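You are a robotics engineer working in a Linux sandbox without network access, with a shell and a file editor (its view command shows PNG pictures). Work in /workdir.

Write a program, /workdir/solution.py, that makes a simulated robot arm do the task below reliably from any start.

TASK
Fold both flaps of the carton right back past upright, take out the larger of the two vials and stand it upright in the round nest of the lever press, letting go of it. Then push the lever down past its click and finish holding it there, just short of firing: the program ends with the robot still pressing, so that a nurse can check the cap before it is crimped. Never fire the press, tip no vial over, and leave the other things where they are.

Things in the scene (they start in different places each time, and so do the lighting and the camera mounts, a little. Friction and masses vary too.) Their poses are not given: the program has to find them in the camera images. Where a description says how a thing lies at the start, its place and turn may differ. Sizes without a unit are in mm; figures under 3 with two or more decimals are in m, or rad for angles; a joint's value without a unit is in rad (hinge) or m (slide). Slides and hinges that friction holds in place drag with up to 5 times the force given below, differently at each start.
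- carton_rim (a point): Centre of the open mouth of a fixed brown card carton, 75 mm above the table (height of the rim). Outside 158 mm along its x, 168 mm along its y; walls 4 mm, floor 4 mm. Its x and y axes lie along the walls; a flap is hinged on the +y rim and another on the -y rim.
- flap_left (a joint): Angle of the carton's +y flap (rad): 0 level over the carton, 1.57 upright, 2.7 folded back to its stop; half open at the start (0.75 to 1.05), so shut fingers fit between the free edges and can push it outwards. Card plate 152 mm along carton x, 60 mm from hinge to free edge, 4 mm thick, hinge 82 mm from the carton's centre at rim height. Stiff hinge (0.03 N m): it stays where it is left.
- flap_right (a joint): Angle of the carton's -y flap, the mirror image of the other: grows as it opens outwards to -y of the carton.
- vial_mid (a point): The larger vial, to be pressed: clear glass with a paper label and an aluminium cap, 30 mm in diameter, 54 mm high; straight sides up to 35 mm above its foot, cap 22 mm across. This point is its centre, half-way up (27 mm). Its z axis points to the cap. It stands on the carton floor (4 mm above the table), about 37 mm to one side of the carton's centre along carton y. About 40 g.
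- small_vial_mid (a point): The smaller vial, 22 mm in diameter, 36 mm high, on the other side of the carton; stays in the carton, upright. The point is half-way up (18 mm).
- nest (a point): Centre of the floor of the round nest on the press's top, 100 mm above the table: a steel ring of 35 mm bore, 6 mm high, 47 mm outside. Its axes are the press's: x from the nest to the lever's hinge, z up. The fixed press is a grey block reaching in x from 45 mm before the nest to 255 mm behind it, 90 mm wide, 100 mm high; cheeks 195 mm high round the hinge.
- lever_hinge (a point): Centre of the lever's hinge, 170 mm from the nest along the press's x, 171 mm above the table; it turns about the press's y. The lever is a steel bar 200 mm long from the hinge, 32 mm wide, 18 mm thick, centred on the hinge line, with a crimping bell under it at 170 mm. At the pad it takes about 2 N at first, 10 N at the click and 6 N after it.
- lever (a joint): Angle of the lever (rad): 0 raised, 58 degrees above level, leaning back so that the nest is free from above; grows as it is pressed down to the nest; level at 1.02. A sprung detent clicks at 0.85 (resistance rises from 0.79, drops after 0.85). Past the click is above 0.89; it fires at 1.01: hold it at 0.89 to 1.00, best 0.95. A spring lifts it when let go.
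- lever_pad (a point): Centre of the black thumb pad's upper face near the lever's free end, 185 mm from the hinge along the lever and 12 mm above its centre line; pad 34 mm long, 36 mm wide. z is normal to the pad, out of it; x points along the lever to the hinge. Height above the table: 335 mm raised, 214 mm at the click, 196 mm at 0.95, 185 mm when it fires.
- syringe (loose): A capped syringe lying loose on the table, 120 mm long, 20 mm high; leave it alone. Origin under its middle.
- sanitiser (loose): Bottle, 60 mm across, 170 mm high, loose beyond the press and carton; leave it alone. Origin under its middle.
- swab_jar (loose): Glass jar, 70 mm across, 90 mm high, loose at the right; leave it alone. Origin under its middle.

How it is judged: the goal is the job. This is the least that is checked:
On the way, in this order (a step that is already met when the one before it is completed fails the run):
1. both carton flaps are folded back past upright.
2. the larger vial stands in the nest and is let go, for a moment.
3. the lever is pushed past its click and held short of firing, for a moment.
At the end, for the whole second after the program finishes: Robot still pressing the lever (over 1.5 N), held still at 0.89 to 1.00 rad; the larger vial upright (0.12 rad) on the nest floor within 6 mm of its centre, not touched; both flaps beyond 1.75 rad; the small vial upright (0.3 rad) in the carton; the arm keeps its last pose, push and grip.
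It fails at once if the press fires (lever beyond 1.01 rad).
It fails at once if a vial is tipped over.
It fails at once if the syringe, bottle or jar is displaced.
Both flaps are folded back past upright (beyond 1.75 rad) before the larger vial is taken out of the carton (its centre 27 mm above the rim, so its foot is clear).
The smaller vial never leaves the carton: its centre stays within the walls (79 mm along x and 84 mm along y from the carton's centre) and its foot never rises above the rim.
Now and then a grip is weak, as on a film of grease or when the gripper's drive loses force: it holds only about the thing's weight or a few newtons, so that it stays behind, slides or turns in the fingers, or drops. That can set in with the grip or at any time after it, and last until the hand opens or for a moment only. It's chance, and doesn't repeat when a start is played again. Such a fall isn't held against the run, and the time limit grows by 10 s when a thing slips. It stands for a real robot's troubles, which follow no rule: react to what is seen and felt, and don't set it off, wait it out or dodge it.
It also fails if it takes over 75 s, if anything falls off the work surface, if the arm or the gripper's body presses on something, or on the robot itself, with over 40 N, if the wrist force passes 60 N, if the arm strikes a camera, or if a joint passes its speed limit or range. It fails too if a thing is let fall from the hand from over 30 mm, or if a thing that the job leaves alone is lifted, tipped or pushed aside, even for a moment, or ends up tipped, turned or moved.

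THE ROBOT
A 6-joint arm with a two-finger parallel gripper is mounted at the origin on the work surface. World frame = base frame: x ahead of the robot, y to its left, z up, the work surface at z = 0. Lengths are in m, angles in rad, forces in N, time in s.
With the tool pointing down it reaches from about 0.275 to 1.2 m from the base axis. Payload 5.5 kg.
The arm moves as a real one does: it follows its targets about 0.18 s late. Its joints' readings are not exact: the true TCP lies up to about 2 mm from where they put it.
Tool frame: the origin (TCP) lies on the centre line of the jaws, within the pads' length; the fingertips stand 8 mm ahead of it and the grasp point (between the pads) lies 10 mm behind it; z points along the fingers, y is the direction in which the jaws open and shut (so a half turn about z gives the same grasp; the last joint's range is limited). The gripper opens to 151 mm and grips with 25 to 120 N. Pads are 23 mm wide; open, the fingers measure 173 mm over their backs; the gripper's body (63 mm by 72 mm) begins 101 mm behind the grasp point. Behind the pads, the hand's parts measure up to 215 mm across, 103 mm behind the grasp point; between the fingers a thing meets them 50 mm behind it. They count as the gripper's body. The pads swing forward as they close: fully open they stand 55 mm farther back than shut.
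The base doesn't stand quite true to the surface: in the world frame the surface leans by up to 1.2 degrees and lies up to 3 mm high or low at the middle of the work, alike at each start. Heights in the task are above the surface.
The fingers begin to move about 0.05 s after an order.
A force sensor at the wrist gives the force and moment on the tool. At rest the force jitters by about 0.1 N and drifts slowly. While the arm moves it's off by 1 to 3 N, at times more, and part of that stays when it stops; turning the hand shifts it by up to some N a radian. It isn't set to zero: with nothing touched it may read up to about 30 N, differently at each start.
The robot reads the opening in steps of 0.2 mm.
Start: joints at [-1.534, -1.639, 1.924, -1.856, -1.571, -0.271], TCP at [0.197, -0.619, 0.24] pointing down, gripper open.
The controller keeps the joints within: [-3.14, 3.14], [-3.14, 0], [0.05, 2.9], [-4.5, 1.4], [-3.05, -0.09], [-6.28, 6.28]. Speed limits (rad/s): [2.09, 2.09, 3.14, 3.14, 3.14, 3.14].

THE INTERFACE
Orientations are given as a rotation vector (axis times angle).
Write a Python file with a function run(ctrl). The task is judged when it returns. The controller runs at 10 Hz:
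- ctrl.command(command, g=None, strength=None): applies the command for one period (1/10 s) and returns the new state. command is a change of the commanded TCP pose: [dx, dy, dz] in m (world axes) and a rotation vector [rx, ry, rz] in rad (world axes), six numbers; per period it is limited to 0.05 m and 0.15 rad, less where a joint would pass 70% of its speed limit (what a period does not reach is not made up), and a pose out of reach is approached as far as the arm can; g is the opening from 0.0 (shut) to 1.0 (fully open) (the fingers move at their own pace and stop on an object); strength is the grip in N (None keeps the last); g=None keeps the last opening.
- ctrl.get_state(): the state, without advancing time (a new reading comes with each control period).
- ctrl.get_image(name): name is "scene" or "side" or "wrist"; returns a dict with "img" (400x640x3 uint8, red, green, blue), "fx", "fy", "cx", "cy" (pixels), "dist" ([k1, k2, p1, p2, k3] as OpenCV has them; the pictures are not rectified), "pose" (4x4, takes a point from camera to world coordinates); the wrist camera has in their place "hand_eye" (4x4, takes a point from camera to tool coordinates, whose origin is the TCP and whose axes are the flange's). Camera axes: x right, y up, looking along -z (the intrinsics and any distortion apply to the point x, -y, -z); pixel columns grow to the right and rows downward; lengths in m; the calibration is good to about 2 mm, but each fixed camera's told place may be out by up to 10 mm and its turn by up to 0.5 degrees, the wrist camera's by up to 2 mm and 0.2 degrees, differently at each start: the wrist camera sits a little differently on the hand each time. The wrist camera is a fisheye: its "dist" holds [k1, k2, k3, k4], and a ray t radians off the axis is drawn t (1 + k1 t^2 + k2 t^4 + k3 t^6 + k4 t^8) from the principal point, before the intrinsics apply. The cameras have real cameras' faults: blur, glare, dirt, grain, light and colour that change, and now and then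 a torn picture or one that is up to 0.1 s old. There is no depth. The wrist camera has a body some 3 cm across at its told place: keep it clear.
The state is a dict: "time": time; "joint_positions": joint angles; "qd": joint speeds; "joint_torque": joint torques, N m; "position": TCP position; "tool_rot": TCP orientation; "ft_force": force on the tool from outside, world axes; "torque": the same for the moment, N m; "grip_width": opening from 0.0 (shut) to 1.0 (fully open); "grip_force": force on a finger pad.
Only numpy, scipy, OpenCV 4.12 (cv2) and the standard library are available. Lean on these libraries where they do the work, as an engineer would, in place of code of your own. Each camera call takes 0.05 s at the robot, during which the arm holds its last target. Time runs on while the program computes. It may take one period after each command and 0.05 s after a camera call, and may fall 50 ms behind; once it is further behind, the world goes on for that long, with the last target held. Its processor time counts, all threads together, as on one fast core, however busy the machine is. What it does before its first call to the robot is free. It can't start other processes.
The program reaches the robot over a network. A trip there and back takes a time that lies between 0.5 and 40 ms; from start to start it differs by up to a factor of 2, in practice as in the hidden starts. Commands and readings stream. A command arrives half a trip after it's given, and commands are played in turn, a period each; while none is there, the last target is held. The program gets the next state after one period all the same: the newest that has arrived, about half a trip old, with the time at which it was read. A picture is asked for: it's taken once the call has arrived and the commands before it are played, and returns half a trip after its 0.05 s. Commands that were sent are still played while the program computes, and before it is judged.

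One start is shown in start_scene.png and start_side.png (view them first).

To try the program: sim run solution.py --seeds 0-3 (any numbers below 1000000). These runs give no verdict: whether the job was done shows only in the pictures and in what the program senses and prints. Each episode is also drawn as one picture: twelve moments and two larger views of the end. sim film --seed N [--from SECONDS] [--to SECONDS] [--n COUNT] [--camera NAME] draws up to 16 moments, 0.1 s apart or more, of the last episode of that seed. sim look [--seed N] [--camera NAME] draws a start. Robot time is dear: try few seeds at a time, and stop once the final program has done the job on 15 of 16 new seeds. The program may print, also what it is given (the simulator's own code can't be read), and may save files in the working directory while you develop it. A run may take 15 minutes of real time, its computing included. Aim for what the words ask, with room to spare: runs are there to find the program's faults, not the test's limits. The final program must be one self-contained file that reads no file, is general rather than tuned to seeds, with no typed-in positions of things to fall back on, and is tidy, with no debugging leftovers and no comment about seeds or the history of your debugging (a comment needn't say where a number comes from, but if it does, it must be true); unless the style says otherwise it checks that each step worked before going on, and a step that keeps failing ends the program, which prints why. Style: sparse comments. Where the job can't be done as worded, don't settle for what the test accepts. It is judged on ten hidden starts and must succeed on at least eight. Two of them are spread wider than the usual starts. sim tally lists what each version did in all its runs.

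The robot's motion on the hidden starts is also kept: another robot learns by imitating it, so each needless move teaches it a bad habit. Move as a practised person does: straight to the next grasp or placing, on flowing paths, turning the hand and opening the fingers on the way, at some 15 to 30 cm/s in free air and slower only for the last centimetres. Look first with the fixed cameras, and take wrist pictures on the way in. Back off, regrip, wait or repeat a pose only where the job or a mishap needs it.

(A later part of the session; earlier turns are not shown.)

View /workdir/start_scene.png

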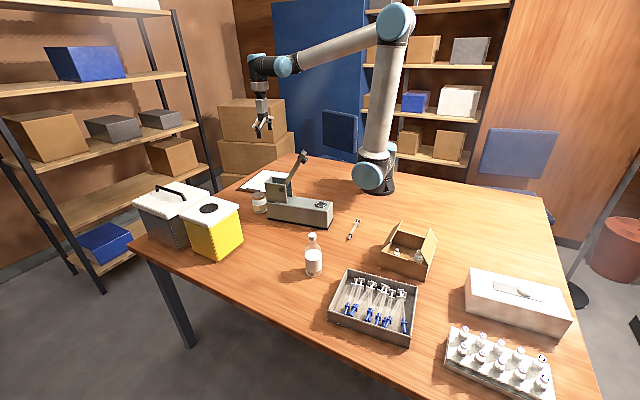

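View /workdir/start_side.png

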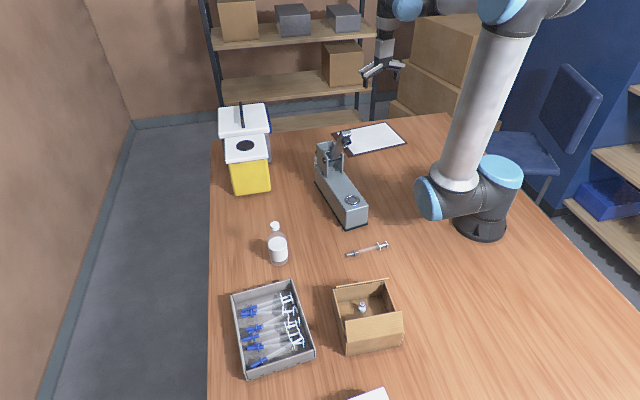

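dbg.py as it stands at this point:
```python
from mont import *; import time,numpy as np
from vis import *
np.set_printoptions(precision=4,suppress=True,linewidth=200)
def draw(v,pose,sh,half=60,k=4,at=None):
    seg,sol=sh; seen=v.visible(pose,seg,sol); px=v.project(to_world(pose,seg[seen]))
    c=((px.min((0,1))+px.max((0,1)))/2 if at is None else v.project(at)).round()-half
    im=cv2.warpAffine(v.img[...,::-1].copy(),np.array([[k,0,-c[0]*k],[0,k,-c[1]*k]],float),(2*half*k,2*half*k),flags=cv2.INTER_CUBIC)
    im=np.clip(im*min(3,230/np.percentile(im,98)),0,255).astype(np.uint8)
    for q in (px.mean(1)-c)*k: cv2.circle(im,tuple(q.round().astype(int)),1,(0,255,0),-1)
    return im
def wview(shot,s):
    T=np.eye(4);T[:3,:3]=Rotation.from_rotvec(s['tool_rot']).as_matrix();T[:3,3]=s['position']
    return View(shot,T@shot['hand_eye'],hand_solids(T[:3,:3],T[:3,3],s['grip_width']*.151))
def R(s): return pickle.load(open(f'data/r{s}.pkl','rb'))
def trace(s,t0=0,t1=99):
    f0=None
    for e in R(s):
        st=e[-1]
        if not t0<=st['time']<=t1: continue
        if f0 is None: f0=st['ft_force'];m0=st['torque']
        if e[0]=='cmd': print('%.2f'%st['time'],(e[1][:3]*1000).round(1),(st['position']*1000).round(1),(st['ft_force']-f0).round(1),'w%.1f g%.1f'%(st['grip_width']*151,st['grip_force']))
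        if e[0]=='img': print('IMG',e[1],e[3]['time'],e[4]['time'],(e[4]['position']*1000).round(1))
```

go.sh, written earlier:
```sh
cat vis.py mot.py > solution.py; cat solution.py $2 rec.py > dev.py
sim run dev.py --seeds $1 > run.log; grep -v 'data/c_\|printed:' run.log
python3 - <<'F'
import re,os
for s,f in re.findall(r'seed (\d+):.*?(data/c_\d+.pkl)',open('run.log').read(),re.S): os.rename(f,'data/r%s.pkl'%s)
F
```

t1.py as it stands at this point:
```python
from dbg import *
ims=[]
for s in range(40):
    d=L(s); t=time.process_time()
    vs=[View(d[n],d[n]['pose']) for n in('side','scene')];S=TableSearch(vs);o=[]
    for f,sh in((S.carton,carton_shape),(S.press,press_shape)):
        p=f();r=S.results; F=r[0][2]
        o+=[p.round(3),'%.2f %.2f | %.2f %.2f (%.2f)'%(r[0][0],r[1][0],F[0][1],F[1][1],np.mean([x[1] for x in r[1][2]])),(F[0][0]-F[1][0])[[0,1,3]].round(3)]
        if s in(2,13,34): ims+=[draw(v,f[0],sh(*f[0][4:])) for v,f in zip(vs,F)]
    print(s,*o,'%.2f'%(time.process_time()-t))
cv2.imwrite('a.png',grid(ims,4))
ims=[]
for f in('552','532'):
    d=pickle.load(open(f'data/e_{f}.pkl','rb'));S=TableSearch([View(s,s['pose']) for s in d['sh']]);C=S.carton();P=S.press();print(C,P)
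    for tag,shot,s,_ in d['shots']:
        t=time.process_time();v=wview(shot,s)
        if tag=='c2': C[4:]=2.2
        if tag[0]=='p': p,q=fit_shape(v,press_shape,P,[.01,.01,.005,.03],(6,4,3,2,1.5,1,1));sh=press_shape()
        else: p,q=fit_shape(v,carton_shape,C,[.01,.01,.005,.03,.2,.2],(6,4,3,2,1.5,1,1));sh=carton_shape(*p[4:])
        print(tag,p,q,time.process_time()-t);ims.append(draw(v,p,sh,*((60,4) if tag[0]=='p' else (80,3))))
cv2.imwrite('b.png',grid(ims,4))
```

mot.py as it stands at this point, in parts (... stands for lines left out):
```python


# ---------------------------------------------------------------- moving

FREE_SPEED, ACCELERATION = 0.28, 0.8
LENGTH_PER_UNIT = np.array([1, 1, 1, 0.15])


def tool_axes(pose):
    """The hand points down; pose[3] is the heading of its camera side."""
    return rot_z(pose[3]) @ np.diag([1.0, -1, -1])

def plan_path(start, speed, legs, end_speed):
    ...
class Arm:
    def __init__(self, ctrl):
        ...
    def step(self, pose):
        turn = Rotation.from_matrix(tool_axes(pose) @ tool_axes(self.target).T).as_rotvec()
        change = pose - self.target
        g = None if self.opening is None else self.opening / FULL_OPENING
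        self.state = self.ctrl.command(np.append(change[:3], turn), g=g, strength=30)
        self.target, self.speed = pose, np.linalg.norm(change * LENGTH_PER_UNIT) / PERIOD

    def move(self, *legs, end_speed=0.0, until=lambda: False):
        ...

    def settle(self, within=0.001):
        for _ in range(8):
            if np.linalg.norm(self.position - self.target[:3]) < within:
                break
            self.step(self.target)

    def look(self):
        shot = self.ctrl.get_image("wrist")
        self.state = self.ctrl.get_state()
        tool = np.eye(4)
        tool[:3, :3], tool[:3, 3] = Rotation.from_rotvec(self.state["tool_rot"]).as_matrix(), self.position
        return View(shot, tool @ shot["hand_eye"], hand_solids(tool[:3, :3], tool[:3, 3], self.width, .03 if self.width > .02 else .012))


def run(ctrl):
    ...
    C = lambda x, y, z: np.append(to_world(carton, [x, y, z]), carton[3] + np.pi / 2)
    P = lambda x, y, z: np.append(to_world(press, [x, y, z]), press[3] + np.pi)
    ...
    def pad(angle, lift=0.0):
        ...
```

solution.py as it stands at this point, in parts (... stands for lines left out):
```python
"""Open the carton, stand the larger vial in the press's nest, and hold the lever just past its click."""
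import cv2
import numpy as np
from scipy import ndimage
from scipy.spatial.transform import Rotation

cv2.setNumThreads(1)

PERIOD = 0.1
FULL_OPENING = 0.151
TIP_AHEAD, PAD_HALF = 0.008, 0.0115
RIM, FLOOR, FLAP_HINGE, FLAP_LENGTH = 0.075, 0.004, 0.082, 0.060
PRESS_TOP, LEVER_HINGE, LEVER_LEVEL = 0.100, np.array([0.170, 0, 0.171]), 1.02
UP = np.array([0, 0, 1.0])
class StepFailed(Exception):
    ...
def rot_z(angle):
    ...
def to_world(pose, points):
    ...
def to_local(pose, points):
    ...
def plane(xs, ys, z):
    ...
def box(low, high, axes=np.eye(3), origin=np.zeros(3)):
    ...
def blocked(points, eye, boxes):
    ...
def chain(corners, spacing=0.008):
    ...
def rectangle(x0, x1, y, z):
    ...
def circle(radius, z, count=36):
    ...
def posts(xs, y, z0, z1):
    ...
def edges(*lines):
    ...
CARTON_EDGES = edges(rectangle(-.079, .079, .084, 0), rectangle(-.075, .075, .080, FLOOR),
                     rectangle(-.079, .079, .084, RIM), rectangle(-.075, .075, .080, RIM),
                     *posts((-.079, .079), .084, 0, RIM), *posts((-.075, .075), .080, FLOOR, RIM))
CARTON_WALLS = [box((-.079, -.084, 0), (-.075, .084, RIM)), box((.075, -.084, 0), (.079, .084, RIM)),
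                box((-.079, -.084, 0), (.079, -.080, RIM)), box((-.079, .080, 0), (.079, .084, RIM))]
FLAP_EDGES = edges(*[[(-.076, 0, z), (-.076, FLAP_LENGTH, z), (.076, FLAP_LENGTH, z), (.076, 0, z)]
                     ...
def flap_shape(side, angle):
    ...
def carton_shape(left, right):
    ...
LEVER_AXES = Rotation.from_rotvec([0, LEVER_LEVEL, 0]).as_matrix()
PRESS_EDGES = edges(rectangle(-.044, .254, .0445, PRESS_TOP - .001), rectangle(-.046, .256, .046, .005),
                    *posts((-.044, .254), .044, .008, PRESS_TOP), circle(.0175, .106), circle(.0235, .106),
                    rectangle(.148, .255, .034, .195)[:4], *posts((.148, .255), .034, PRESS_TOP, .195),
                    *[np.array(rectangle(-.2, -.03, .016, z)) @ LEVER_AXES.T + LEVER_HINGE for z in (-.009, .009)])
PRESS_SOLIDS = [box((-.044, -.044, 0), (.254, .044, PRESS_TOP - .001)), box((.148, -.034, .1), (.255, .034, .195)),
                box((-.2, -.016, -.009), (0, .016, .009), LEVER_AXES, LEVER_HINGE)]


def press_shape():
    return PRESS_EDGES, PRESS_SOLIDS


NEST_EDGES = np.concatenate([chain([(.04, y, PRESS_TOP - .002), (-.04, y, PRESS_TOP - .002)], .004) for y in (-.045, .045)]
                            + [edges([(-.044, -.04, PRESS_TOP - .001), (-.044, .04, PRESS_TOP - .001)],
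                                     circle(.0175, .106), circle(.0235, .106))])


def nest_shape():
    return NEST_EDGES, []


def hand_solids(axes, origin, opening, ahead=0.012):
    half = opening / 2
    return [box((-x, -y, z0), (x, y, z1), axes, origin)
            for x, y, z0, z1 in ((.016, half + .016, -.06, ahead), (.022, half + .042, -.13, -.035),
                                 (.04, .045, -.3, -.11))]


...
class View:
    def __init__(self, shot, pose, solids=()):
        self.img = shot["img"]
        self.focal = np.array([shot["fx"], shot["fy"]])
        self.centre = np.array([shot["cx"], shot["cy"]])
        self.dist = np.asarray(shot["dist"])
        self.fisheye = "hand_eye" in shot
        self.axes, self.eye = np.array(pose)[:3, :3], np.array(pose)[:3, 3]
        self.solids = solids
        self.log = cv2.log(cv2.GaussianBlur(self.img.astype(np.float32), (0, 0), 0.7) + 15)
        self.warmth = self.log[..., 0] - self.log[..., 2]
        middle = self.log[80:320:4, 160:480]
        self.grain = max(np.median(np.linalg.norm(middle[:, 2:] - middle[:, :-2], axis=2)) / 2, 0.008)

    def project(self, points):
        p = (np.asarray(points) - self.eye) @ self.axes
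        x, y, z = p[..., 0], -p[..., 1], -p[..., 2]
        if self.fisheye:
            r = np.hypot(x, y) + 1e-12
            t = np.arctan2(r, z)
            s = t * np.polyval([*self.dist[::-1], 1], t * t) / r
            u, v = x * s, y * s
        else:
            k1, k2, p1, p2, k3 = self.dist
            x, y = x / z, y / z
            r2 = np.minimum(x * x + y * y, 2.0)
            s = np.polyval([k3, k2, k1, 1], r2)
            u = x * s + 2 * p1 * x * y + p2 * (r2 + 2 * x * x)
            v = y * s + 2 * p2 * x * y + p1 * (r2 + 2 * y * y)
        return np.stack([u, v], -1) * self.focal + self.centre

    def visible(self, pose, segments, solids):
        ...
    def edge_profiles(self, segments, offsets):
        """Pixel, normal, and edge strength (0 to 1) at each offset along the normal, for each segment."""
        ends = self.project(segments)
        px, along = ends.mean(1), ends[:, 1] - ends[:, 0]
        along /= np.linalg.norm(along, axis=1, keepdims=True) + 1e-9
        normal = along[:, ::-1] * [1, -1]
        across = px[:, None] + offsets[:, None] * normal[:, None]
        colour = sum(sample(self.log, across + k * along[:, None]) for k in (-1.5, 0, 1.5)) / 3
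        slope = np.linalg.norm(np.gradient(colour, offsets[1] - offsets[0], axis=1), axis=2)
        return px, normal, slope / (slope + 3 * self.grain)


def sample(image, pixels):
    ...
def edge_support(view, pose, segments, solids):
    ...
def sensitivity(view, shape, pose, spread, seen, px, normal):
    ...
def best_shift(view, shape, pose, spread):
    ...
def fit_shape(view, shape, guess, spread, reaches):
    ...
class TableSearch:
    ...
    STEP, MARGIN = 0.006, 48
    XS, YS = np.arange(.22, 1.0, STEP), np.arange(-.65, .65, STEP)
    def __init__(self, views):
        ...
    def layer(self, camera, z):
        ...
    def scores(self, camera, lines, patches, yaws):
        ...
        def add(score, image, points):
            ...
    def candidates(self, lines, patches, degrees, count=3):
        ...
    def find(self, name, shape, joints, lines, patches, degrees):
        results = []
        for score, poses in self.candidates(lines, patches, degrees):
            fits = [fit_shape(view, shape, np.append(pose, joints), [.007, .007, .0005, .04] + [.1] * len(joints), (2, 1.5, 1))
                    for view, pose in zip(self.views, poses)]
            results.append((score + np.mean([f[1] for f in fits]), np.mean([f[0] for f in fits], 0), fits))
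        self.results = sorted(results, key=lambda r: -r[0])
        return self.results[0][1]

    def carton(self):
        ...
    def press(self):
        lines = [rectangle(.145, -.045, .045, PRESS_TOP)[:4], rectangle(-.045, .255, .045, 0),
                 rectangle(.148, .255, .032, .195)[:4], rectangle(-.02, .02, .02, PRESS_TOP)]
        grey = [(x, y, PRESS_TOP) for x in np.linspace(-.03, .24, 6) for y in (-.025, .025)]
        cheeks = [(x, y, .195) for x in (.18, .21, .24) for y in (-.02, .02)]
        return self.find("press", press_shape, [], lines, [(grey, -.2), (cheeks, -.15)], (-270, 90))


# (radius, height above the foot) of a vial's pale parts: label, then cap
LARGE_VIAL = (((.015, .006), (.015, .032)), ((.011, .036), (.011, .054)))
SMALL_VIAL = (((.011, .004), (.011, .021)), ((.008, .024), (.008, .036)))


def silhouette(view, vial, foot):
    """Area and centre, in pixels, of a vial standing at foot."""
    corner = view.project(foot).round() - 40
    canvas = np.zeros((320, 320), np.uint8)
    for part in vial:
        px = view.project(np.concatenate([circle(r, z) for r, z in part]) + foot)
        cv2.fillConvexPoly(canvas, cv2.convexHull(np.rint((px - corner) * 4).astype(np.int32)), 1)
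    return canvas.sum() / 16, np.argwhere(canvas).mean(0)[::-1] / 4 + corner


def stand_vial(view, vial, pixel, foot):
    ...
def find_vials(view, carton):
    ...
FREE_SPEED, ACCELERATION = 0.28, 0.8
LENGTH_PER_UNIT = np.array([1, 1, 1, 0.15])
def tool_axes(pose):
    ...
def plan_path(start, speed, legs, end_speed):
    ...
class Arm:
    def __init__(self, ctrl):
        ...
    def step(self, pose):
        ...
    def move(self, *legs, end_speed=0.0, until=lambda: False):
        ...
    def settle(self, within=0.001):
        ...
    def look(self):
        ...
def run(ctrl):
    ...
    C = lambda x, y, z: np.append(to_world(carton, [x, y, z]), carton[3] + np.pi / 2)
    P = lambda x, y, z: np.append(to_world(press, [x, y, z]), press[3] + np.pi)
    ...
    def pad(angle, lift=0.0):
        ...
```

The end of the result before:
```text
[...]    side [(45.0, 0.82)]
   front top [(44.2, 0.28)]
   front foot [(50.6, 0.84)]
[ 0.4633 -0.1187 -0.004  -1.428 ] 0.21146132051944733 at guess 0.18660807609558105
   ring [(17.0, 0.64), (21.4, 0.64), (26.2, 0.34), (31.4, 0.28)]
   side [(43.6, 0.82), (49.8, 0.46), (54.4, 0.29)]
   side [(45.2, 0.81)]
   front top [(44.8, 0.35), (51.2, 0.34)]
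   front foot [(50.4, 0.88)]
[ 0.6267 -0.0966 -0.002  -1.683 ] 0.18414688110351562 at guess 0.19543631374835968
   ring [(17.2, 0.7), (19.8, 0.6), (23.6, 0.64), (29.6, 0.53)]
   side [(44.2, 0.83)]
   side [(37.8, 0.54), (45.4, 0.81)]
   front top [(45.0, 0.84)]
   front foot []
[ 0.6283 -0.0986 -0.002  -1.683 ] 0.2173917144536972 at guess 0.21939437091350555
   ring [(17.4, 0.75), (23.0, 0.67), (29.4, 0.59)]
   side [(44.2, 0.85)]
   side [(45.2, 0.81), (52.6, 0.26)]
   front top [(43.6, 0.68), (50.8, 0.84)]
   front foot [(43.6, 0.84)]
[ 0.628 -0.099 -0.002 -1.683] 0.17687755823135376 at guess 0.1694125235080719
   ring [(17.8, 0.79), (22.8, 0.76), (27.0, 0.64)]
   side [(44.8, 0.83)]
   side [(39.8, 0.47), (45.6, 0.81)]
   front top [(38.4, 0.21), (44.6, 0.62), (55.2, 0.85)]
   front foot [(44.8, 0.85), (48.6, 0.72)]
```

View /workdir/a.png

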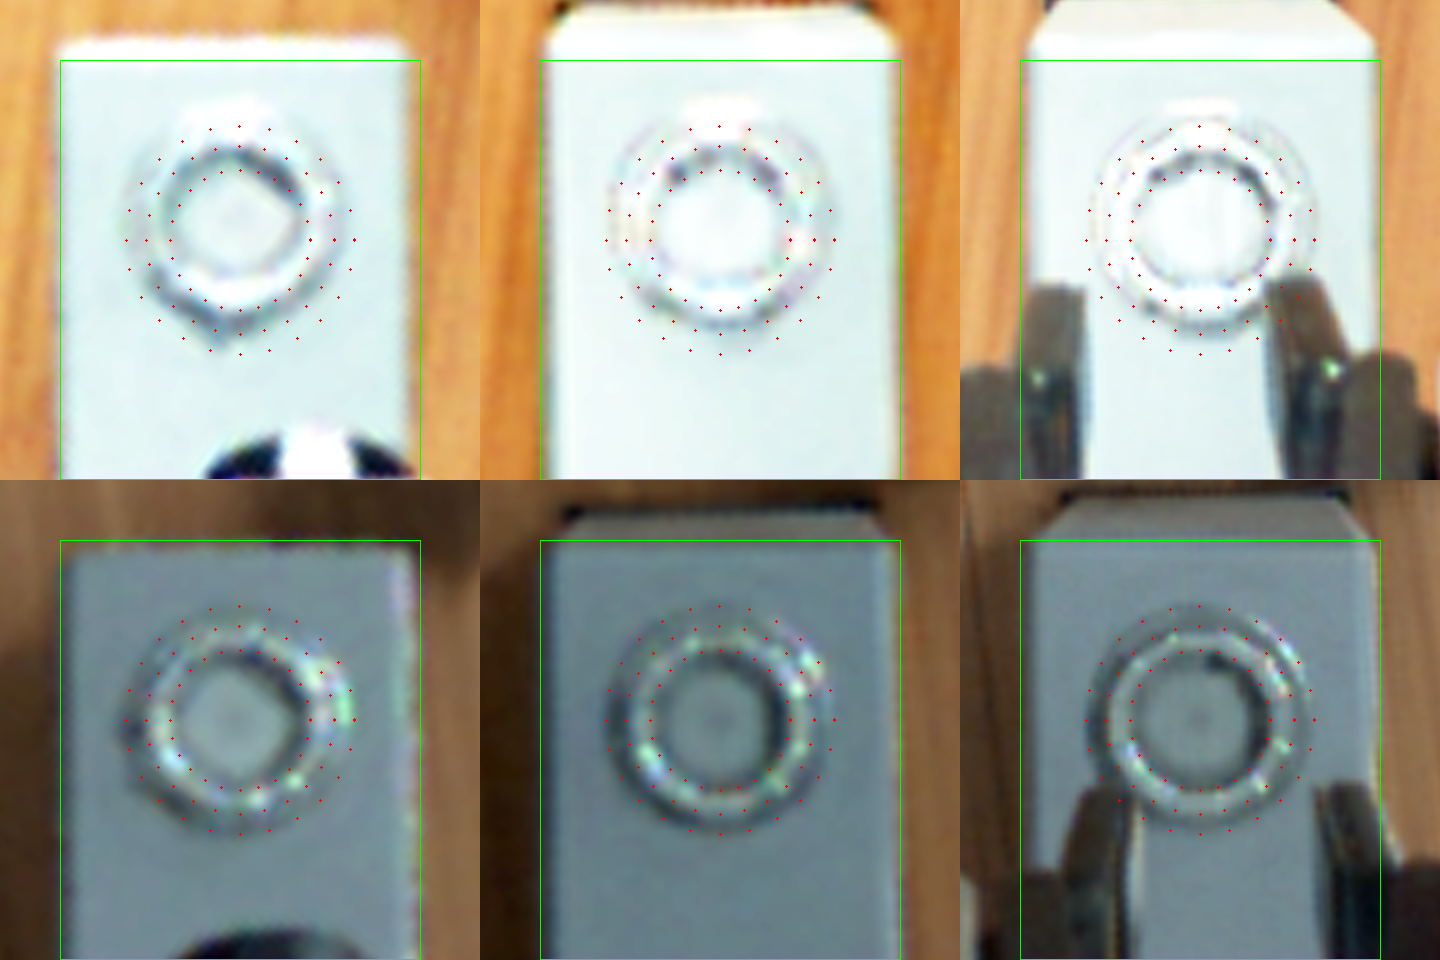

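```bash
cd /workdir; python3 - <<'E'
from dbg import *
for s,yaw in zip(range(3),(-1.42,-1.69,-1.61)):
    ev=R(s);I=[i for i,e in enumerate(ev) if e[0]=='img']
    S=[e[-1] for e in ev[I[5]:I[6]+1] if e[0]!='state']
    for st in S[-5:]:
        f=(st['ft_force']-S[2]['ft_force'])@rot_z(yaw);m=(st['torque']-S[2]['torque'])@rot_z(yaw)
        print(s,f,m,*[1e3*np.array([-m[1]-h*f[0],m[0]-h*f[1]])/f[2] for h in(.021,.3)])
E
```

```text
0 [ 0.2907 -0.1235 -0.2435] [ 0.0007  0.0072 -0.0007] [ 54.5954 -13.3958] [ 387.6495 -154.8669]
0 [ 0.567   0.161  -0.1314] [-0.0002  0.0052 -0.0001] [130.1485  26.9464] [1334.4232  368.9888]
0 [-0.3848 -0.6324  5.3373] [-0.2167  0.3127 -0.0096] [-57.0798 -38.107 ] [-36.9625  -5.0513]
0 [-0.7871 -1.1736 11.9187] [-0.4886  0.4752 -0.0021] [-38.4792 -38.9264] [-20.0539 -11.4542]
0 [ 0.4923 -0.1586  6.9653] [-0.0478 -0.0562 -0.002 ] [ 6.5913 -6.3813] [-13.13    -0.0273]
1 [-0.1209 -0.3986 -0.2   ] [-0.0068 -0.0103  0.0048] [-64.2185  -7.9924] [-232.9201 -564.1587]
1 [ 0.354  -0.0626 -0.1403] [-0.0055 -0.0055  0.012 ] [13.7023 29.6854] [717.6075 -94.763 ]
1 [-0.0722 -1.9133 10.583 ] [-0.7349  0.1853  0.0116] [-17.3647 -65.6458] [-15.4604 -15.2043]
1 [-0.6192 -3.0455 16.1725] [-1.1647  0.3233  0.0233] [-19.1884 -68.0642] [ -8.5067 -15.5255]
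1 [ 0.034  -0.5268  7.8238] [-0.0796  0.0506  0.015 ] [-6.5636 -8.7594] [-7.7755 10.0259]
2 [ 0.0915 -0.1675  0.0161] [ 0.     -0.0114  0.0032] [589.5187 221.2098] [-1000.4157  3130.6099]
2 [ 0.2513  0.1936 -0.0389] [ 0.002  -0.0118  0.0056] [-167.4985   52.6621] [1635.4034 1441.5157]
2 [-1.2649 -3.8091 15.9458] [-1.5595  0.5653 -0.0033] [-33.7849 -92.7847] [-11.6526 -26.1379]
2 [ -4.1156 -12.2267  30.1712] [-4.9111  1.7119  0.0134] [ -53.876  -154.2637] [-15.8178 -41.2002]
2 [-2.732  -8.4054 19.9152] [-3.4737  1.2215  0.0061] [ -58.4531 -165.5621] [-20.18   -47.8083]
```

```bash
cd /workdir; python3 - <<'E'
s=open('vis.py').read()
s=s.replace("import cv2\n","import copy\n\nimport cv2\n",1).replace("from scipy import ndimage\n","")
a=s.index("NEST_EDGES =");b=s.index("def hand_solids")
s=s[:a]+'''NOSE_EDGES = np.concatenate([chain(line, .003) for line in (
    [(.03, .045, .095), (-.038, .045, .095)], [(-.0435, .0435, .088), (-.0435, .0435, .012)],
    [(-.045, .038, .005), (-.045, -.038, .005)],
    [(-.0435, -.0435, .012), (-.0435, -.0435, .088)], [(-.038, -.045, .095), (.03, -.045, .095)])])
CAP_EDGES = edges(circle(.011, .053), circle(.0065, .054))


def nose_shape():
    """The press's outline against the table, seen from over the nest; the ring itself glints too much."""
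    return NOSE_EDGES, []


def cap_shape():
    return CAP_EDGES, []


'''+s[b:]
s=s.replace("        self.solids = solids\n","        self.solids = solids\n        self.polarity = None\n")
s=s.replace('''    def project(self''','''    def but(self, **changes):
        other = copy.copy(self)
        vars(other).update(changes)
        return other

    def project(self''')
s=s.replace('''        slope = np.linalg.norm(np.gradient(colour, offsets[1] - offsets[0], axis=1), axis=2)
''','''        slope = np.gradient(colour, offsets[1] - offsets[0], axis=1)
        slope = np.linalg.norm(slope, axis=2) if self.polarity is None else np.maximum(slope @ self.polarity, 0)
''')
s=s.replace('''            results.append((score + np''','''            for view, (pose, _) in zip(self.views, fits):
                segments, solids = shape(*pose[4:])
                score += edge_support(view, pose, segments[segments[:, 0, 2] > 0.11], solids) / len(fits)
            results.append((score + np''')
s=s[:s.index("SMALL_VIAL")]+s[s.index("\n\ndef silhouette"):]
open('vis.py','w').write(s)
E
cat > t4.py <<'E'
from dbg import *
V=[]
for f,P in(('552',[0.4634,-0.1136,-0.00,-1.428]),('532',[0.6285,-0.0996,-0.00,-1.683])):
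    d=pickle.load(open(f'data/e_{f}.pkl','rb'))
    V+=[(wview(sh,s),np.array(P)) for _,sh,s,_ in d['shots'][1:4]]
for s in range(3):
    E=[e for e in R(s) if e[0]=='img']
    V+=[(wview(E[k][2],E[k][3]),np.array([[0.4641,-0.1194,0,-1.4227],[0.6285,-0.0997,0,-1.6888],[0.6084,-0.0887,0,-1.612]][s])) for k in(4,5,6,7)]
for v,P in V:
    print(*[x for pol in([-.5,.5,1],[.5,-.5,-1]) for x in fit_shape(v.but(polarity=pol),nose_shape,P,[.008,.008,.005,.015],(2,1.5,1,1))])
E
export OPENBLAS_NUM_THREADS=1; python3 t4.py; sed -i '/^ims=\[\]$/,$!b' t1.py; python3 t1.py 2>&1| head -40 | sed 's/\[[^]]*\]//g' | awk '{printf "%s:%.2f/%.2f,%.2f/%.2f  ",$1,$2,$3,$8,$9}'
```

```text
[ 0.463  -0.1124 -0.0004 -1.4277] 0.8139726281438554 [ 0.4691 -0.0942 -0.0002 -1.4285] 0.24884018499504237
[ 0.4632 -0.1125 -0.0019 -1.429 ] 0.698832337569308 [ 0.4688 -0.0967 -0.0006 -1.4285] 0.2126885126621872
[ 0.4634 -0.1125 -0.0029 -1.4274] 0.7033748273187564 [ 0.4582 -0.1066 -0.0001 -1.4266] 0.2165616974765956
[ 0.6286 -0.099   0.0006 -1.6753] 0.6806060857377632 [ 0.6178 -0.0999  0.0006 -1.6826] 0.12321159244648548
[ 0.6287 -0.0985  0.0022 -1.6759] 0.5430617188188931 [ 0.6172 -0.0931  0.0005 -1.6812] 0.16681076435627795
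[ 0.6285 -0.0988  0.0017 -1.675 ] 0.5467812309776445 [ 0.63   -0.0919 -0.0006 -1.6829] 0.2678804072144298
[ 0.4635 -0.1123 -0.002  -1.4137] 0.6752928401377146 [ 0.4512 -0.0988 -0.0001 -1.4244] 0.10955787671260711
[ 0.4634 -0.1123 -0.0025 -1.4184] 0.648344016001347 [ 0.4483 -0.1078  0.0007 -1.4226] 0.12944012446507563
[ 0.4632 -0.1124 -0.0023 -1.4182] 0.6549442845169046 [ 0.4472 -0.1075  0.0008 -1.4194] 0.12837278464245608
[ 0.4633 -0.112  -0.0038 -1.4188] 0.6830613111752514 [ 0.4696 -0.1038  0.0003 -1.422 ] 0.130374098821848
[ 0.6286 -0.0987  0.001  -1.6817] 0.5200161407084052 [ 0.6254 -0.091  -0.0005 -1.6866] 0.184238990742849
[ 0.6283 -0.0988  0.0018 -1.678 ] 0.5247869068452283 [ 0.632  -0.0911 -0.0004 -1.6888] 0.2271993353379316
[ 0.6281 -0.0985  0.0018 -1.6785] 0.5548570748639899 [ 0.6313 -0.0909 -0.0005 -1.6865] 0.22691422426679633
[ 0.6286 -0.0986  0.0016 -1.6746] 0.5245537907983053 [ 0.6373 -0.088  -0.0001 -1.689 ] 0.08679028237401047
[ 0.6086 -0.0875 -0.0031 -1.6119] 0.6552385900867232 [ 0.6225 -0.0792  0.0005 -1.6127] 0.11954530813901407
[ 0.6083 -0.0875 -0.0014 -1.6096] 0.6087927908370633 [ 0.6126 -0.1088  0.0018 -1.6148] 0.1958614399773878
[ 0.6081 -0.0874 -0.002  -1.61  ] 0.6432595230429011 [ 0.5892 -0.0785  0.001  -1.6088] 0.1533647600399779
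[ 0.6084 -0.0876 -0.0027 -1.6073] 0.6385201469933894 [ 0.6084 -0.1054  0.0011 -1.6128] 0.16513355611335548
0:1.21/0.85,0.84/0.60  1:1.35/1.14,0.90/0.83  2:1.36/0.89,0.86/0.80  3:1.37/1.12,0.86/0.72  4:1.22/0.91,0.86/0.62  5:1.35/1.13,0.77/0.65  6:1.20/0.77,0.88/0.77  7:1.38/1.25,0.87/0.78  8:1.42/1.09,0.92/0.80  9:1.28/1.17,0.93/0.74  10:1.42/1.23,0.89/0.81  11:1.47/1.27,0.94/0.90  12:1.44/1.30,0.84/0.76  13:1.32/0.92,0.88/0.77  14:1.24/1.06,0.76/0.71  15:1.41/0.95,0.96/0.81  16:1.29/1.20,0.85/0.60  17:1.33/1.22,0.78/0.72  18:1.39/1.26,0.90/0.75  19:1.36/1.09,0.89/0.81  20:1.41/1.23,0.92/0.85  21:1.18/0.68,0.85/0.73  22:1.38/1.03,0.91/0.81  23:1.45/1.18,0.84/0.62  24:1.43/1.25,0.89/0.78  25:1.45/0.91,0.99/0.90  26:1.36/1.06,0.95/0.86  27:1.33/1.08,0.94/0.74  28:1.47/0.94,0.79/0.73  29:1.53/1.39,0.89/0.69  30:1.32/1.01,0.93/0.78  31:1.36/0.88,0.92/0.88  32:1.38/0.96,0.91/0.68  33:1.41/1.09,0.96/0.81  34:1.23/0.77,0.88/0.79  35:1.30/1.08,0.98/0.78  36:1.42/0.86,0.92/0.79  37:1.49/1.01,0.80/0.73  38:1.41/1.02,0.90/0.57  39:1.50/1.32,0.95/0.82
```

```bash
cd /workdir; cat > t5.py <<'E'
from dbg import *
for s in range(40):
    d=L(s);S=TableSearch([View(d[n],d[n]['pose']) for n in('side','scene')])
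    for f in(S.carton,S.press):
        f();r=S.results
        if r[0][0]-r[1][0]<.13: print(s,f.__name__,*[(round(r[0][0]-x[0],2).item(),to_local(r[0][1],x[1][:3])[:2].round(3).tolist(),round(x[1][3]-r[0][1][3],2).item()) for x in r[1:]])
E
OPENBLAS_NUM_THREADS=1 python3 t5.py
```

```text
1 press (0.07, [-0.002, -0.0], 0.01) (0.31, [0.041, 0.0], -0.03)
2 press (0.05, [-0.001, 0.001], -0.01) (0.07, [-0.002, 0.0], -0.0)
5 press (0.12, [0.002, 0.005], -0.09) (0.23, [-0.013, 0.002], -0.05)
6 press (0.12, [-0.002, 0.001], -0.01) (0.53, [-0.496, 0.371], -0.21)
7 carton (0.13, [0.001, 0.0], -0.0) (0.51, [-0.082, -0.001], 0.02)
7 press (0.09, [-0.001, 0.0], 0.0) (0.44, [-0.055, -0.001], 0.01)
8 press (0.12, [-0.003, 0.0], 0.03) (0.23, [0.017, -0.001], 0.04)
9 carton (0.11, [0.001, -0.0], 0.0) (0.53, [-0.006, 0.005], -1.57)
10 press (0.08, [-0.001, 0.001], -0.01) (0.14, [0.0, 0.003], -0.03)
11 press (0.04, [-0.001, 0.0], -0.0) (0.34, [-0.067, -0.001], 0.01)
12 press (0.08, [-0.002, 0.0], -0.0) (0.32, [-0.062, 0.012], -0.06)
13 press (0.11, [-0.005, 0.001], 0.01) (0.24, [0.018, -0.001], 0.0)
14 press (0.05, [-0.001, 0.0], -0.0) (0.37, [-0.061, 0.006], -0.04)
16 carton (0.09, [0.002, 0.0], 0.0) (0.48, [-0.025, 0.005], -1.59)
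17 carton (0.12, [-0.008, -0.0], -0.0) (0.34, [0.026, 0.0], -0.01)
17 press (0.06, [-0.002, 0.001], -0.01) (0.33, [0.292, 0.031], -0.23)
18 carton (0.13, [-0.005, -0.0], -0.0) (0.69, [-0.004, 0.005], 1.58)
19 press (0.09, [-0.001, 0.0], -0.0) (0.38, [0.033, -0.003], 0.01)
20 press (0.08, [-0.001, 0.0], -0.0) (0.34, [-0.067, -0.002], 0.02)
21 press (0.12, [-0.002, 0.0], -0.0) (0.2, [0.0, 0.007], -0.08)
22 press (0.1, [-0.002, 0.0], -0.0) (0.3, [0.036, -0.001], 0.01)
24 press (0.11, [-0.002, 0.001], -0.0) (0.27, [0.019, -0.001], 0.01)
25 press (0.09, [-0.001, -0.0], 0.0) (0.36, [-0.063, 0.002], -0.03)
26 press (0.09, [-0.002, 0.0], 0.0) (0.23, [0.017, -0.001], -0.03)
28 press (0.07, [-0.002, 0.0], -0.0) (0.36, [0.029, -0.001], 0.01)
31 press (0.03, [-0.002, 0.001], -0.01) (0.33, [-0.057, 0.005], -0.03)
34 press (0.08, [-0.001, 0.001], -0.0) (0.26, [0.0, 0.011], -0.09)
37 press (0.07, [-0.002, 0.001], 0.0) (0.15, [-0.001, 0.003], -0.05)
```

```bash
cd /workdir; python3 - <<'E'
s=open('mot.py').read()
s=s[:s.index("    def look(self)")]+'''    def look(self, reach=0.012):
        """A wrist picture; whatever lies behind the fingers, up to reach beyond the TCP, counts as hidden."""
        self.state = self.ctrl.get_state()
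        tool = np.eye(4)
        tool[:3, :3], tool[:3, 3] = Rotation.from_rotvec(self.state["tool_rot"]).as_matrix(), self.position
        shot = self.ctrl.get_image("wrist")
        return View(shot, tool @ shot["hand_eye"], hand_solids(tool[:3, :3], tool[:3, 3], self.width, reach))

    def close(self):
        self.opening = 0.0
        for tick in range(10):
            width = self.width
            self.step(self.target)
            if tick > 1 and width - self.width < 0.001:
                break

    def release(self):
        self.opening = APPROACH_OPENING
        for _ in range(6):
            self.step(self.target)
            if self.width > 0.04:
                break

    def touch_down(self, lowest):
        """Creep down until the load meets something; the TCP's height there, or None."""
        forces = [self.force[2]]

        def touched():
            forces.append(self.force[2])
            return forces[-1] - np.median(forces[-7:-1]) > 2.5

        if not self.move((self.at_height(lowest), 0.008, 0), end_speed=0.008, until=touched):
            return None
        height = self.position[2]
        self.step(self.at_height(height + 0.0005))
        return height

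    def at_height(self, z):
        return np.array([*self.target[:2], z, self.target[3]])


# ---------------------------------------------------------------- the job

GRASP_HEIGHT = 0.021
FLAP_SWEEP = [(.028, .100), (.055, .114), (.082, .118), (.102, .112), (.116, .102)]
CLICK_ONSET, HOLD_ANGLE = 0.79, 0.95


class Job:
    def __init__(self, ctrl):
        self.arm = Arm(ctrl)
        self.carton, self.press = survey(ctrl)
        self.surveyed = self.carton.copy()

    def over_carton(self, x, y, z):
        return np.append(to_world(self.carton, [x, y, z]), self.carton[3] + np.pi / 2)

    def over_press(self, x, y, z):
        """The camera side of the hand faces away from the lever."""
        return np.append(to_world(self.press, [x, y, z]), self.press[3] + np.pi)

    def observe(self, what, measure, reach=0.012):
        self.arm.settle()
        for _ in range(4):
            result = measure(self.arm.look(reach))
            if result is not None:
                return result
            self.arm.step(self.arm.target)
        raise StepFailed(f"the wrist camera cannot make out {what}")

    def approach(self):
        arm, goal = self.arm, self.over_carton(0, -.06, .22)
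        way = goal - arm.target
        length = np.linalg.norm(way[:2])
        lever = (to_world(self.press, [[.06, 0, 0], [.25, 0, 0]]) - arm.target[:3])[:, :2]
        aside = lever @ [way[1], -way[0]] / length
        if aside.min() < .12 and aside.max() > -.12:
            shares = np.clip((lever[0] @ way[:2] / length + np.array([-.14, .07])) / length, .05, .95)
            vias = [np.array([*(arm.target + share * way)[:2], .41, 0]) for share in shares]
        else:
            shares = np.array([0.85])
            vias = [arm.target + shares[0] * way]
        for via, share in zip(vias, shares):
            via[3] = arm.target[3] + way[3] * share / shares[-1]
        arm.opening = 0.0
        arm.move(*[(via, FREE_SPEED, .1) for via in vias], (goal, FREE_SPEED, 0), end_speed=.12)
        seen, support = fit_shape(arm.look(), carton_shape, self.carton, [.012, .012, .005, .03, .1, .1], (3, 2, 1.5, 1))
        print('DBG approach', to_local(self.carton, seen[:3]), seen[3] - self.carton[3], support)
        if support > 0.15:
            # The picture's age blurs the place along the way, so only half of that correction is taken.
            shift = to_local(self.carton, seen[:3]) * [1, 0.5, 0]
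            self.carton = np.append(to_world(self.carton, shift), seen[3:])

    def fold_flaps(self):
        legs, sides = [(self.over_carton(0, 0, .16), .2, .04)], (1, -1)
        for _ in range(3):
            for side in sides:
                legs += [(self.over_carton(0, side * (y - PAD_HALF - .002), z + TIP_AHEAD), .1 if i else .2, .015)
                         for i, (y, z) in enumerate(FLAP_SWEEP)]
            self.arm.move(*legs)
            view = self.observe("the carton", self.refit_carton)
            angles = [flap_angle(view, self.carton, side) for side in (1, -1)]
            print(f"flaps at {angles[0]:.2f} and {angles[1]:.2f} rad")
            if min(angles) > 1.95:
                self.press[:2] += (self.carton - self.surveyed)[:2]
                return view
            sides = (1, -1) if angles[0] <= 1.95 else (-1,)
            legs = [(self.arm.at_height(.17), .2, .02), (self.over_carton(0, 0, .17), .2, .03)]
        raise StepFailed("the flaps do not stay folded back")

    def refit_carton(self, view):
        guess = np.append(self.carton[:4], [2.4, 2.4])
        pose, support = fit_shape(view, carton_shape, guess, [.007, .007, .005, .02, .15, .15], (3, 2, 1.5, 1, 1))
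        print('DBG carton', pose, to_local(guess, pose[:3]), support)
        if support > 0.12:
            self.carton = pose
            return view

    def grasp(self, foot):
        """Close on the vial standing at foot; returns where its foot is in the hand."""
        arm = self.arm
        pose = np.append(foot + GRASP_HEIGHT * UP, self.carton[3] + np.pi / 2)
        arm.opening = APPROACH_OPENING
        arm.move((pose + [0, 0, .087, 0], .2, .035), (pose + [0, 0, .025, 0], .15, 0), (pose, .08, 0))
        arm.settle(.005)
        for _ in range(3):
            arm.close()
            if 0.025 < arm.width < 0.034 and arm.state["grip_force"] > GRIP_FORCE / 2:
                break
            arm.release()
        else:
            raise StepFailed("the fingers get no firm grip on the larger vial")

        def in_hand(view):
            seen, support = fit_shape(view.but(solids=()), cap_shape, np.append(foot, pose[3]), [.003, .0015, 1e-4, 1e-3], (2, 1.5, 1, 1))
            print('DBG inhand', to_local(np.append(arm.position, pose[3]), seen[:3]), support, pose)
            if support > 0.08:
                return to_local(np.append(arm.position, pose[3]), seen[:3])

        return self.observe("the vial in the fingers", in_hand)

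    def carry(self):
        arm, width = self.arm, self.arm.width
        slipping = lambda: arm.width < width - 0.002 or arm.state["grip_force"] < GRIP_FORCE / 2
        if arm.move((arm.at_height(.19), .2, .06), (self.over_press(-.003, 0, .185), FREE_SPEED, 0), until=slipping):
            for _ in range(12):
                arm.step(arm.target); arm.look()
            arm.ctrl.get_image('side'); arm.ctrl.get_image('scene')
            raise StepFailed("slip")

    def refit_press(self, view):
        pose, support = fit_shape(view.but(polarity=GREY_INSIDE), nose_shape, self.press, [.009, .009, .005, .015], (2, 1.5, 1, 1))
        print('DBG press', pose, to_local(self.press, pose[:3]), support)
        if support > 0.3:
            self.press = pose
            return view

    def seat(self, held):
        arm = self.arm
        view = self.observe("the press", self.refit_press, .025)
        hand = np.append(arm.position, arm.target[3])
        seen, support = fit_shape(view.but(solids=()), cap_shape, np.append(to_world(hand, held), hand[3]), [.003, .0015, 1e-4, 1e-3], (2, 1.5, 1, 1))
        print('DBG moved', to_local(hand, seen[:3]) - held, support)
        seated = self.over_press(0, 0, PRESS_TOP)
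        seated[:3] -= rot_z(seated[3]) @ held
        arm.move((seated + [0, 0, .035, 0], .15, .02), (seated + [0, 0, .009, 0], .08, 0), end_speed=.008)
        arm.settle(.003)
        height = arm.touch_down(seated[2] - .005)
        print('DBG touch', height, height and height - seated[2])
        arm.look()
        arm.release()

    def pad(self, angle, lift=0.0):
        """The hand's pose with the fingertips' outer edge on the middle of the thumb pad."""
        point = LEVER_HINGE + Rotation.from_rotvec([0, LEVER_LEVEL - angle, 0]).apply([-.187, 0, .012 + lift])
        return self.over_press(*(point + [PAD_HALF, 0, TIP_AHEAD]))

    def lever_angle(self):
        x, _, z = to_local(self.press, self.arm.position) - [PAD_HALF, 0, TIP_AHEAD] - LEVER_HINGE
        return LEVER_LEVEL - np.arctan2(z, -x) + np.arctan2(.012, .187)

    def press_lever(self):
        arm = self.arm
        arm.move((self.over_press(0, 0, .19), .2, 0), end_speed=.12)
        arm.look()
        arm.opening = 0.0
        arm.move((self.over_press(0, 0, .385), FREE_SPEED, .04), (self.over_press(.12, 0, .385), .2, .03),
                 (self.pad(0, .012), .1, 0), end_speed=.07)
        free = arm.force
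        arm.move(*[(self.pad(a), .12 if a else .07, .01) for a in np.linspace(0, .72, 9)], end_speed=.025)
        felt = []

        def resisted():
            felt.append((self.lever_angle(), arm.force[2] - free[2]))
            return len(felt) > 3 and felt[-1][1] - np.median([f for _, f in felt[-6:-1]]) > 2.5

        if not arm.move(*[(self.pad(a), .025, .01) for a in (.79, .84, .89)], end_speed=.025, until=resisted):
            raise StepFailed("the lever's detent was not felt")
        lead = (felt[-1][0] + felt[-2][0]) / 2 - CLICK_ONSET
        end = HOLD_ANGLE + np.clip(lead, -.03, .03) - .005
        arm.move((self.pad(end), .025, 0), until=lambda: resisted() and False)
        arm.settle(.0005)
        print('DBG lever', lead, np.array(felt)[:, 1].round(1), arm.force - free)


def run(ctrl):
    try:
        job = Job(ctrl)
        job.approach()
        view = job.fold_flaps()
        vials = find_vials(view, job.carton)
        print('DBG vials', [(round(float(r), 2), to_local(job.carton, f)[:2]) for r, f in vials])
        held = job.grasp(vials[0][1])
        job.carry()
        job.seat(held)
        job.press_lever()
    except StepFailed as reason:
        print(f"stopped: {reason}")
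'''
s=s.replace("strength=30","strength=GRIP_FORCE").replace("LENGTH_PER_UNIT = ","GRIP_FORCE, APPROACH_OPENING = 30, 0.054\nLENGTH_PER_UNIT = ",1)
open('mot.py','w').write(s)
s=open('vis.py').read()
s=s.replace("\n\n# (radius, height",'''

def survey(ctrl):
    shots = [ctrl.get_image(name) for name in ("side", "scene")]
    search = TableSearch([View(shot, shot["pose"]) for shot in shots])
    return search.carton(), search.press()


GREY_INSIDE = np.array([-.5, .5, 1])
# (radius, height''')
open('vis.py','w').write(s)
E
bash go.sh 0-11 | grep -v drawn
```

```text
seed 0: stopped at 8.57 s: the program stopped with an error, or used up its computing time (8.57 s, 0.62 s of it while the program computed)
  peaks (forces smoothed over 0.04 s; joint_speed as a share of its limit): {'wrist_N': 17.65, 'joint_speed': 0.27}
    Traceback (most recent call last):
      File "/workdir/dev.py", line 709, in run
        _run(R())
        ~~~~^^^^^
      File "/workdir/dev.py", line 685, in run
        view = job.fold_flaps()
      File "/workdir/dev.py", line 577, in fold_flaps
        angles = [flap_angle(view, self.carton, side) for side in (1, -1)]
                  ^^^^^^^^^^
    NameError: name 'flap_angle' is not defined
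    DBG approach [ 0.0082 -0.0004  0.0042] -0.009195549449137141 0.30272194743156433
    DBG carton [ 0.5624  0.1645  0.0005 -0.2806  2.2887  2.4692] [0.0002 0.0025 0.0005] 0.28380975127220154
seed 1: stopped at 8.16 s: the program stopped with an error, or used up its computing time (8.16 s, 0.6 s of it while the program computed)
  peaks (forces smoothed over 0.04 s; joint_speed as a share of its limit): {'wrist_N': 14.4, 'joint_speed': 0.28}
    Traceback (most recent call last):
      File "/workdir/dev.py", line 709, in run
        _run(R())
        ~~~~^^^^^
      File "/workdir/dev.py", line 685, in run
        view = job.fold_flaps()
      File "/workdir/dev.py", line 577, in fold_flaps
        angles = [flap_angle(view, self.carton, side) for side in (1, -1)]
                  ^^^^^^^^^^
    NameError: name 'flap_angle' is not defined
    DBG approach [-0.0047 -0.0008  0.0033] 0.0014025030312647263 0.3432397246360779
    DBG carton [ 0.5255  0.1498 -0.001   0.112   2.3791  2.4396] [ 0.0003 -0.0002 -0.001 ] 0.3406010866165161
seed 2: stopped at 8.52 s: the program stopped with an error, or used up its computing time (8.52 s, 0.56 s of it while the program computed)
  peaks (forces smoothed over 0.04 s; joint_speed as a share of its limit): {'wrist_N': 3.15, 'joint_speed': 0.3}
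    Traceback (most recent call last):
      File "/workdir/dev.py", line 709, in run
        _run(R())
        ~~~~^^^^^
      File "/workdir/dev.py", line 685, in run
        view = job.fold_flaps()
      File "/workdir/dev.py", line 577, in fold_flaps
        angles = [flap_angle(view, self.carton, side) for side in (1, -1)]
                  ^^^^^^^^^^
    NameError: name 'flap_angle' is not defined
    DBG approach [-0.009  -0.0106  0.0005] 0.012307606654529096 0.2764975428581238
    DBG carton [ 0.5421  0.2959 -0.0008 -0.0956  2.317   2.4157] [ 0.0006 -0.0055 -0.0007] 0.3271973431110382
seed 3: stopped at 8.18 s: the program stopped with an error, or used up its computing time (8.18 s, 0.52 s of it while the program computed)
  peaks (forces smoothed over 0.04 s; joint_speed as a share of its limit): {'wrist_N': 11.93, 'joint_speed': 0.26}
    Traceback (most recent call last):
      File "/workdir/dev.py", line 709, in run
        _run(R())
        ~~~~^^^^^
      File "/workdir/dev.py", line 685, in run
        view = job.fold_flaps()
      File "/workdir/dev.py", line 577, in fold_flaps
        angles = [flap_angle(view, self.carton, side) for side in (1, -1)]
                  ^^^^^^^^^^
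    NameError: name 'flap_angle' is not defined
    DBG approach [-0.005   0.0002  0.0009] 0.012020175733546171 0.2591701149940491
    DBG carton [ 0.5598  0.1383 -0.0008  0.007   2.2497  2.4253] [ 0.0014 -0.0005 -0.0008] 0.3417944610118866
seed 4: stopped at 8.12 s: the program stopped with an error, or used up its computing time (8.12 s, 0.57 s of it while the program computed)
  peaks (forces smoothed over 0.04 s; joint_speed as a share of its limit): {'wrist_N': 11.29, 'joint_speed': 0.27}
    Traceback (most recent call last):
      File "/workdir/dev.py", line 709, in run
        _run(R())
        ~~~~^^^^^
      File "/workdir/dev.py", line 685, in run
        view = job.fold_flaps()
      File "/workdir/dev.py", line 577, in fold_flaps
        angles = [flap_angle(view, self.carton, side) for side in (1, -1)]
                  ^^^^^^^^^^
    NameError: name 'flap_angle' is not defined
    DBG approach [ 0.0064  0.0017 -0.0006] 0.003872571454155288 0.2578924298286438
    DBG carton [ 0.561   0.1574 -0.0033 -0.2446  2.1975  2.471 ] [-0.0007  0.0023 -0.0032] 0.30383533239364624
seed 5: stopped at 8.56 s: the program stopped with an error, or used up its computing time (8.56 s, 0.71 s of it while the program computed)
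  peaks (forces smoothed over 0.04 s; joint_speed as a share of its limit): {'wrist_N': 7.26, 'joint_speed': 0.33}
    Traceback (most recent call last):
      File "/workdir/dev.py", line 709, in run
        _run(R())
        ~~~~^^^^^
      File "/workdir/dev.py", line 685, in run
        view = job.fold_flaps()
      File "/workdir/dev.py", line 577, in fold_flaps
        angles = [flap_angle(view, self.carton, side) for side in (1, -1)]
                  ^^^^^^^^^^
    NameError: name 'flap_angle' is not defined
    DBG approach [0.008  0.0109 0.0016] 0.02679578886614529 0.31107616424560547
    DBG carton [ 0.4736  0.2947 -0.0002  0.0255  2.4883  2.4056] [-0.0023 -0.0019 -0.0002] 0.29061928391456604
seed 6: stopped at 8.44 s: the program stopped with an error, or used up its computing time (8.44 s, 0.7 s of it while the program computed)
  peaks (forces smoothed over 0.04 s; joint_speed as a share of its limit): {'wrist_N': 9.77, 'joint_speed': 0.25}
    Traceback (most recent call last):
      File "/workdir/dev.py", line 709, in run
        _run(R())
        ~~~~^^^^^
      File "/workdir/dev.py", line 685, in run
        view = job.fold_flaps()
      File "/workdir/dev.py", line 577, in fold_flaps
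        angles = [flap_angle(view, self.carton, side) for side in (1, -1)]
                  ^^^^^^^^^^
    NameError: name 'flap_angle' is not defined
    DBG approach [-0.0014 -0.0015  0.0018] -0.012883775245498996 0.2508085370063782
    DBG carton [ 0.6335  0.1793  0.0016 -0.2088  2.3004  2.4077] [ 0.0001 -0.003   0.0016] 0.27171680331230164
seed 7: stopped at 8.11 s: the program stopped with an error, or used up its computing time (8.11 s, 0.57 s of it while the program computed)
  peaks (forces smoothed over 0.04 s; joint_speed as a share of its limit): {'wrist_N': 8.58, 'joint_speed': 0.33}
    Traceback (most recent call last):
      File "/workdir/dev.py", line 709, in run
        _run(R())
        ~~~~^^^^^
      File "/workdir/dev.py", line 685, in run
        view = job.fold_flaps()
      File "/workdir/dev.py", line 577, in fold_flaps
        angles = [flap_angle(view, self.carton, side) for side in (1, -1)]
                  ^^^^^^^^^^
    NameError: name 'flap_angle' is not defined
    DBG approach [ 0.0025 -0.003   0.0029] 0.012609768577973614 0.2892465591430664
    DBG carton [ 0.461   0.1962 -0.0009 -0.0418  2.2686  2.4183] [ 0.0003 -0.0025 -0.0009] 0.3532361686229706
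seed 8: stopped at 9.06 s: the program stopped with an error, or used up its computing time (9.06 s, 0.51 s of it while the program computed)
  peaks (forces smoothed over 0.04 s; joint_speed as a share of its limit): {'wrist_N': 10.46, 'joint_speed': 0.3}
    Traceback (most recent call last):
      File "/workdir/dev.py", line 709, in run
        _run(R())
        ~~~~^^^^^
      File "/workdir/dev.py", line 685, in run
        view = job.fold_flaps()
      File "/workdir/dev.py", line 577, in fold_flaps
        angles = [flap_angle(view, self.carton, side) for side in (1, -1)]
                  ^^^^^^^^^^
    NameError: name 'flap_angle' is not defined
    DBG approach [-0.0051  0.0086  0.0013] 0.008376041448181049 0.32572904229164124
    DBG carton [0.5763 0.3465 0.0005 0.1    2.1752 2.4866] [0.0003 0.0016 0.0004] 0.3241688013076782
seed 9: stopped at 8.15 s: the program stopped with an error, or used up its computing time (8.15 s, 0.6 s of it while the program computed)
  peaks (forces smoothed over 0.04 s; joint_speed as a share of its limit): {'wrist_N': 6.26, 'joint_speed': 0.31}
    Traceback (most recent call last):
      File "/workdir/dev.py", line 709, in run
        _run(R())
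        ~~~~^^^^^
      File "/workdir/dev.py", line 685, in run
        view = job.fold_flaps()
      File "/workdir/dev.py", line 577, in fold_flaps
        angles = [flap_angle(view, self.carton, side) for side in (1, -1)]
                  ^^^^^^^^^^
    NameError: name 'flap_angle' is not defined
    DBG approach [-0.0024 -0.0063  0.0019] 0.00818391276019325 0.29461580514907837
    DBG carton [ 0.4746  0.1437 -0.0001  0.0505  2.3187  2.3683] [ 0.0001 -0.0056 -0.0001] 0.31805843114852905
seed 10: stopped at 9.22 s: the program stopped with an error, or used up its computing time (9.22 s, 0.67 s of it while the program computed)
  peaks (forces smoothed over 0.04 s; joint_speed as a share of its limit): {'wrist_N': 11.34, 'joint_speed': 0.28}
    Traceback (most recent call last):
      File "/workdir/dev.py", line 709, in run
        _run(R())
        ~~~~^^^^^
      File "/workdir/dev.py", line 685, in run
        view = job.fold_flaps()
      File "/workdir/dev.py", line 577, in fold_flaps
        angles = [flap_angle(view, self.carton, side) for side in (1, -1)]
                  ^^^^^^^^^^
    NameError: name 'flap_angle' is not defined
    DBG approach [-0.0022 -0.0107  0.0008] 0.0038957779184401733 0.3080599009990692
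    DBG carton [ 0.6021  0.2837 -0.0019  0.0146  2.3286  2.3928] [ 0.     -0.0061 -0.0019] 0.2881945073604584
seed 11: stopped at 8.80 s: the program stopped with an error, or used up its computing time (8.8 s, 0.63 s of it while the program computed)
  peaks (forces smoothed over 0.04 s; joint_speed as a share of its limit): {'wrist_N': 6.86, 'joint_speed': 0.31}
    Traceback (most recent call last):
      File "/workdir/dev.py", line 709, in run
        _run(R())
        ~~~~^^^^^
      File "/workdir/dev.py", line 685, in run
        view = job.fold_flaps()
      File "/workdir/dev.py", line 577, in fold_flaps
        angles = [flap_angle(view, self.carton, side) for side in (1, -1)]
                  ^^^^^^^^^^
    NameError: name 'flap_angle' is not defined
    DBG approach [-0.0007  0.0051  0.0002] -0.001486128114137628 0.23285017907619476
    DBG carton [ 0.5032  0.3204 -0.0008 -0.0094  2.3295  2.4919] [ 0.001   0.0015 -0.0009] 0.27092990279197693
12 run
```

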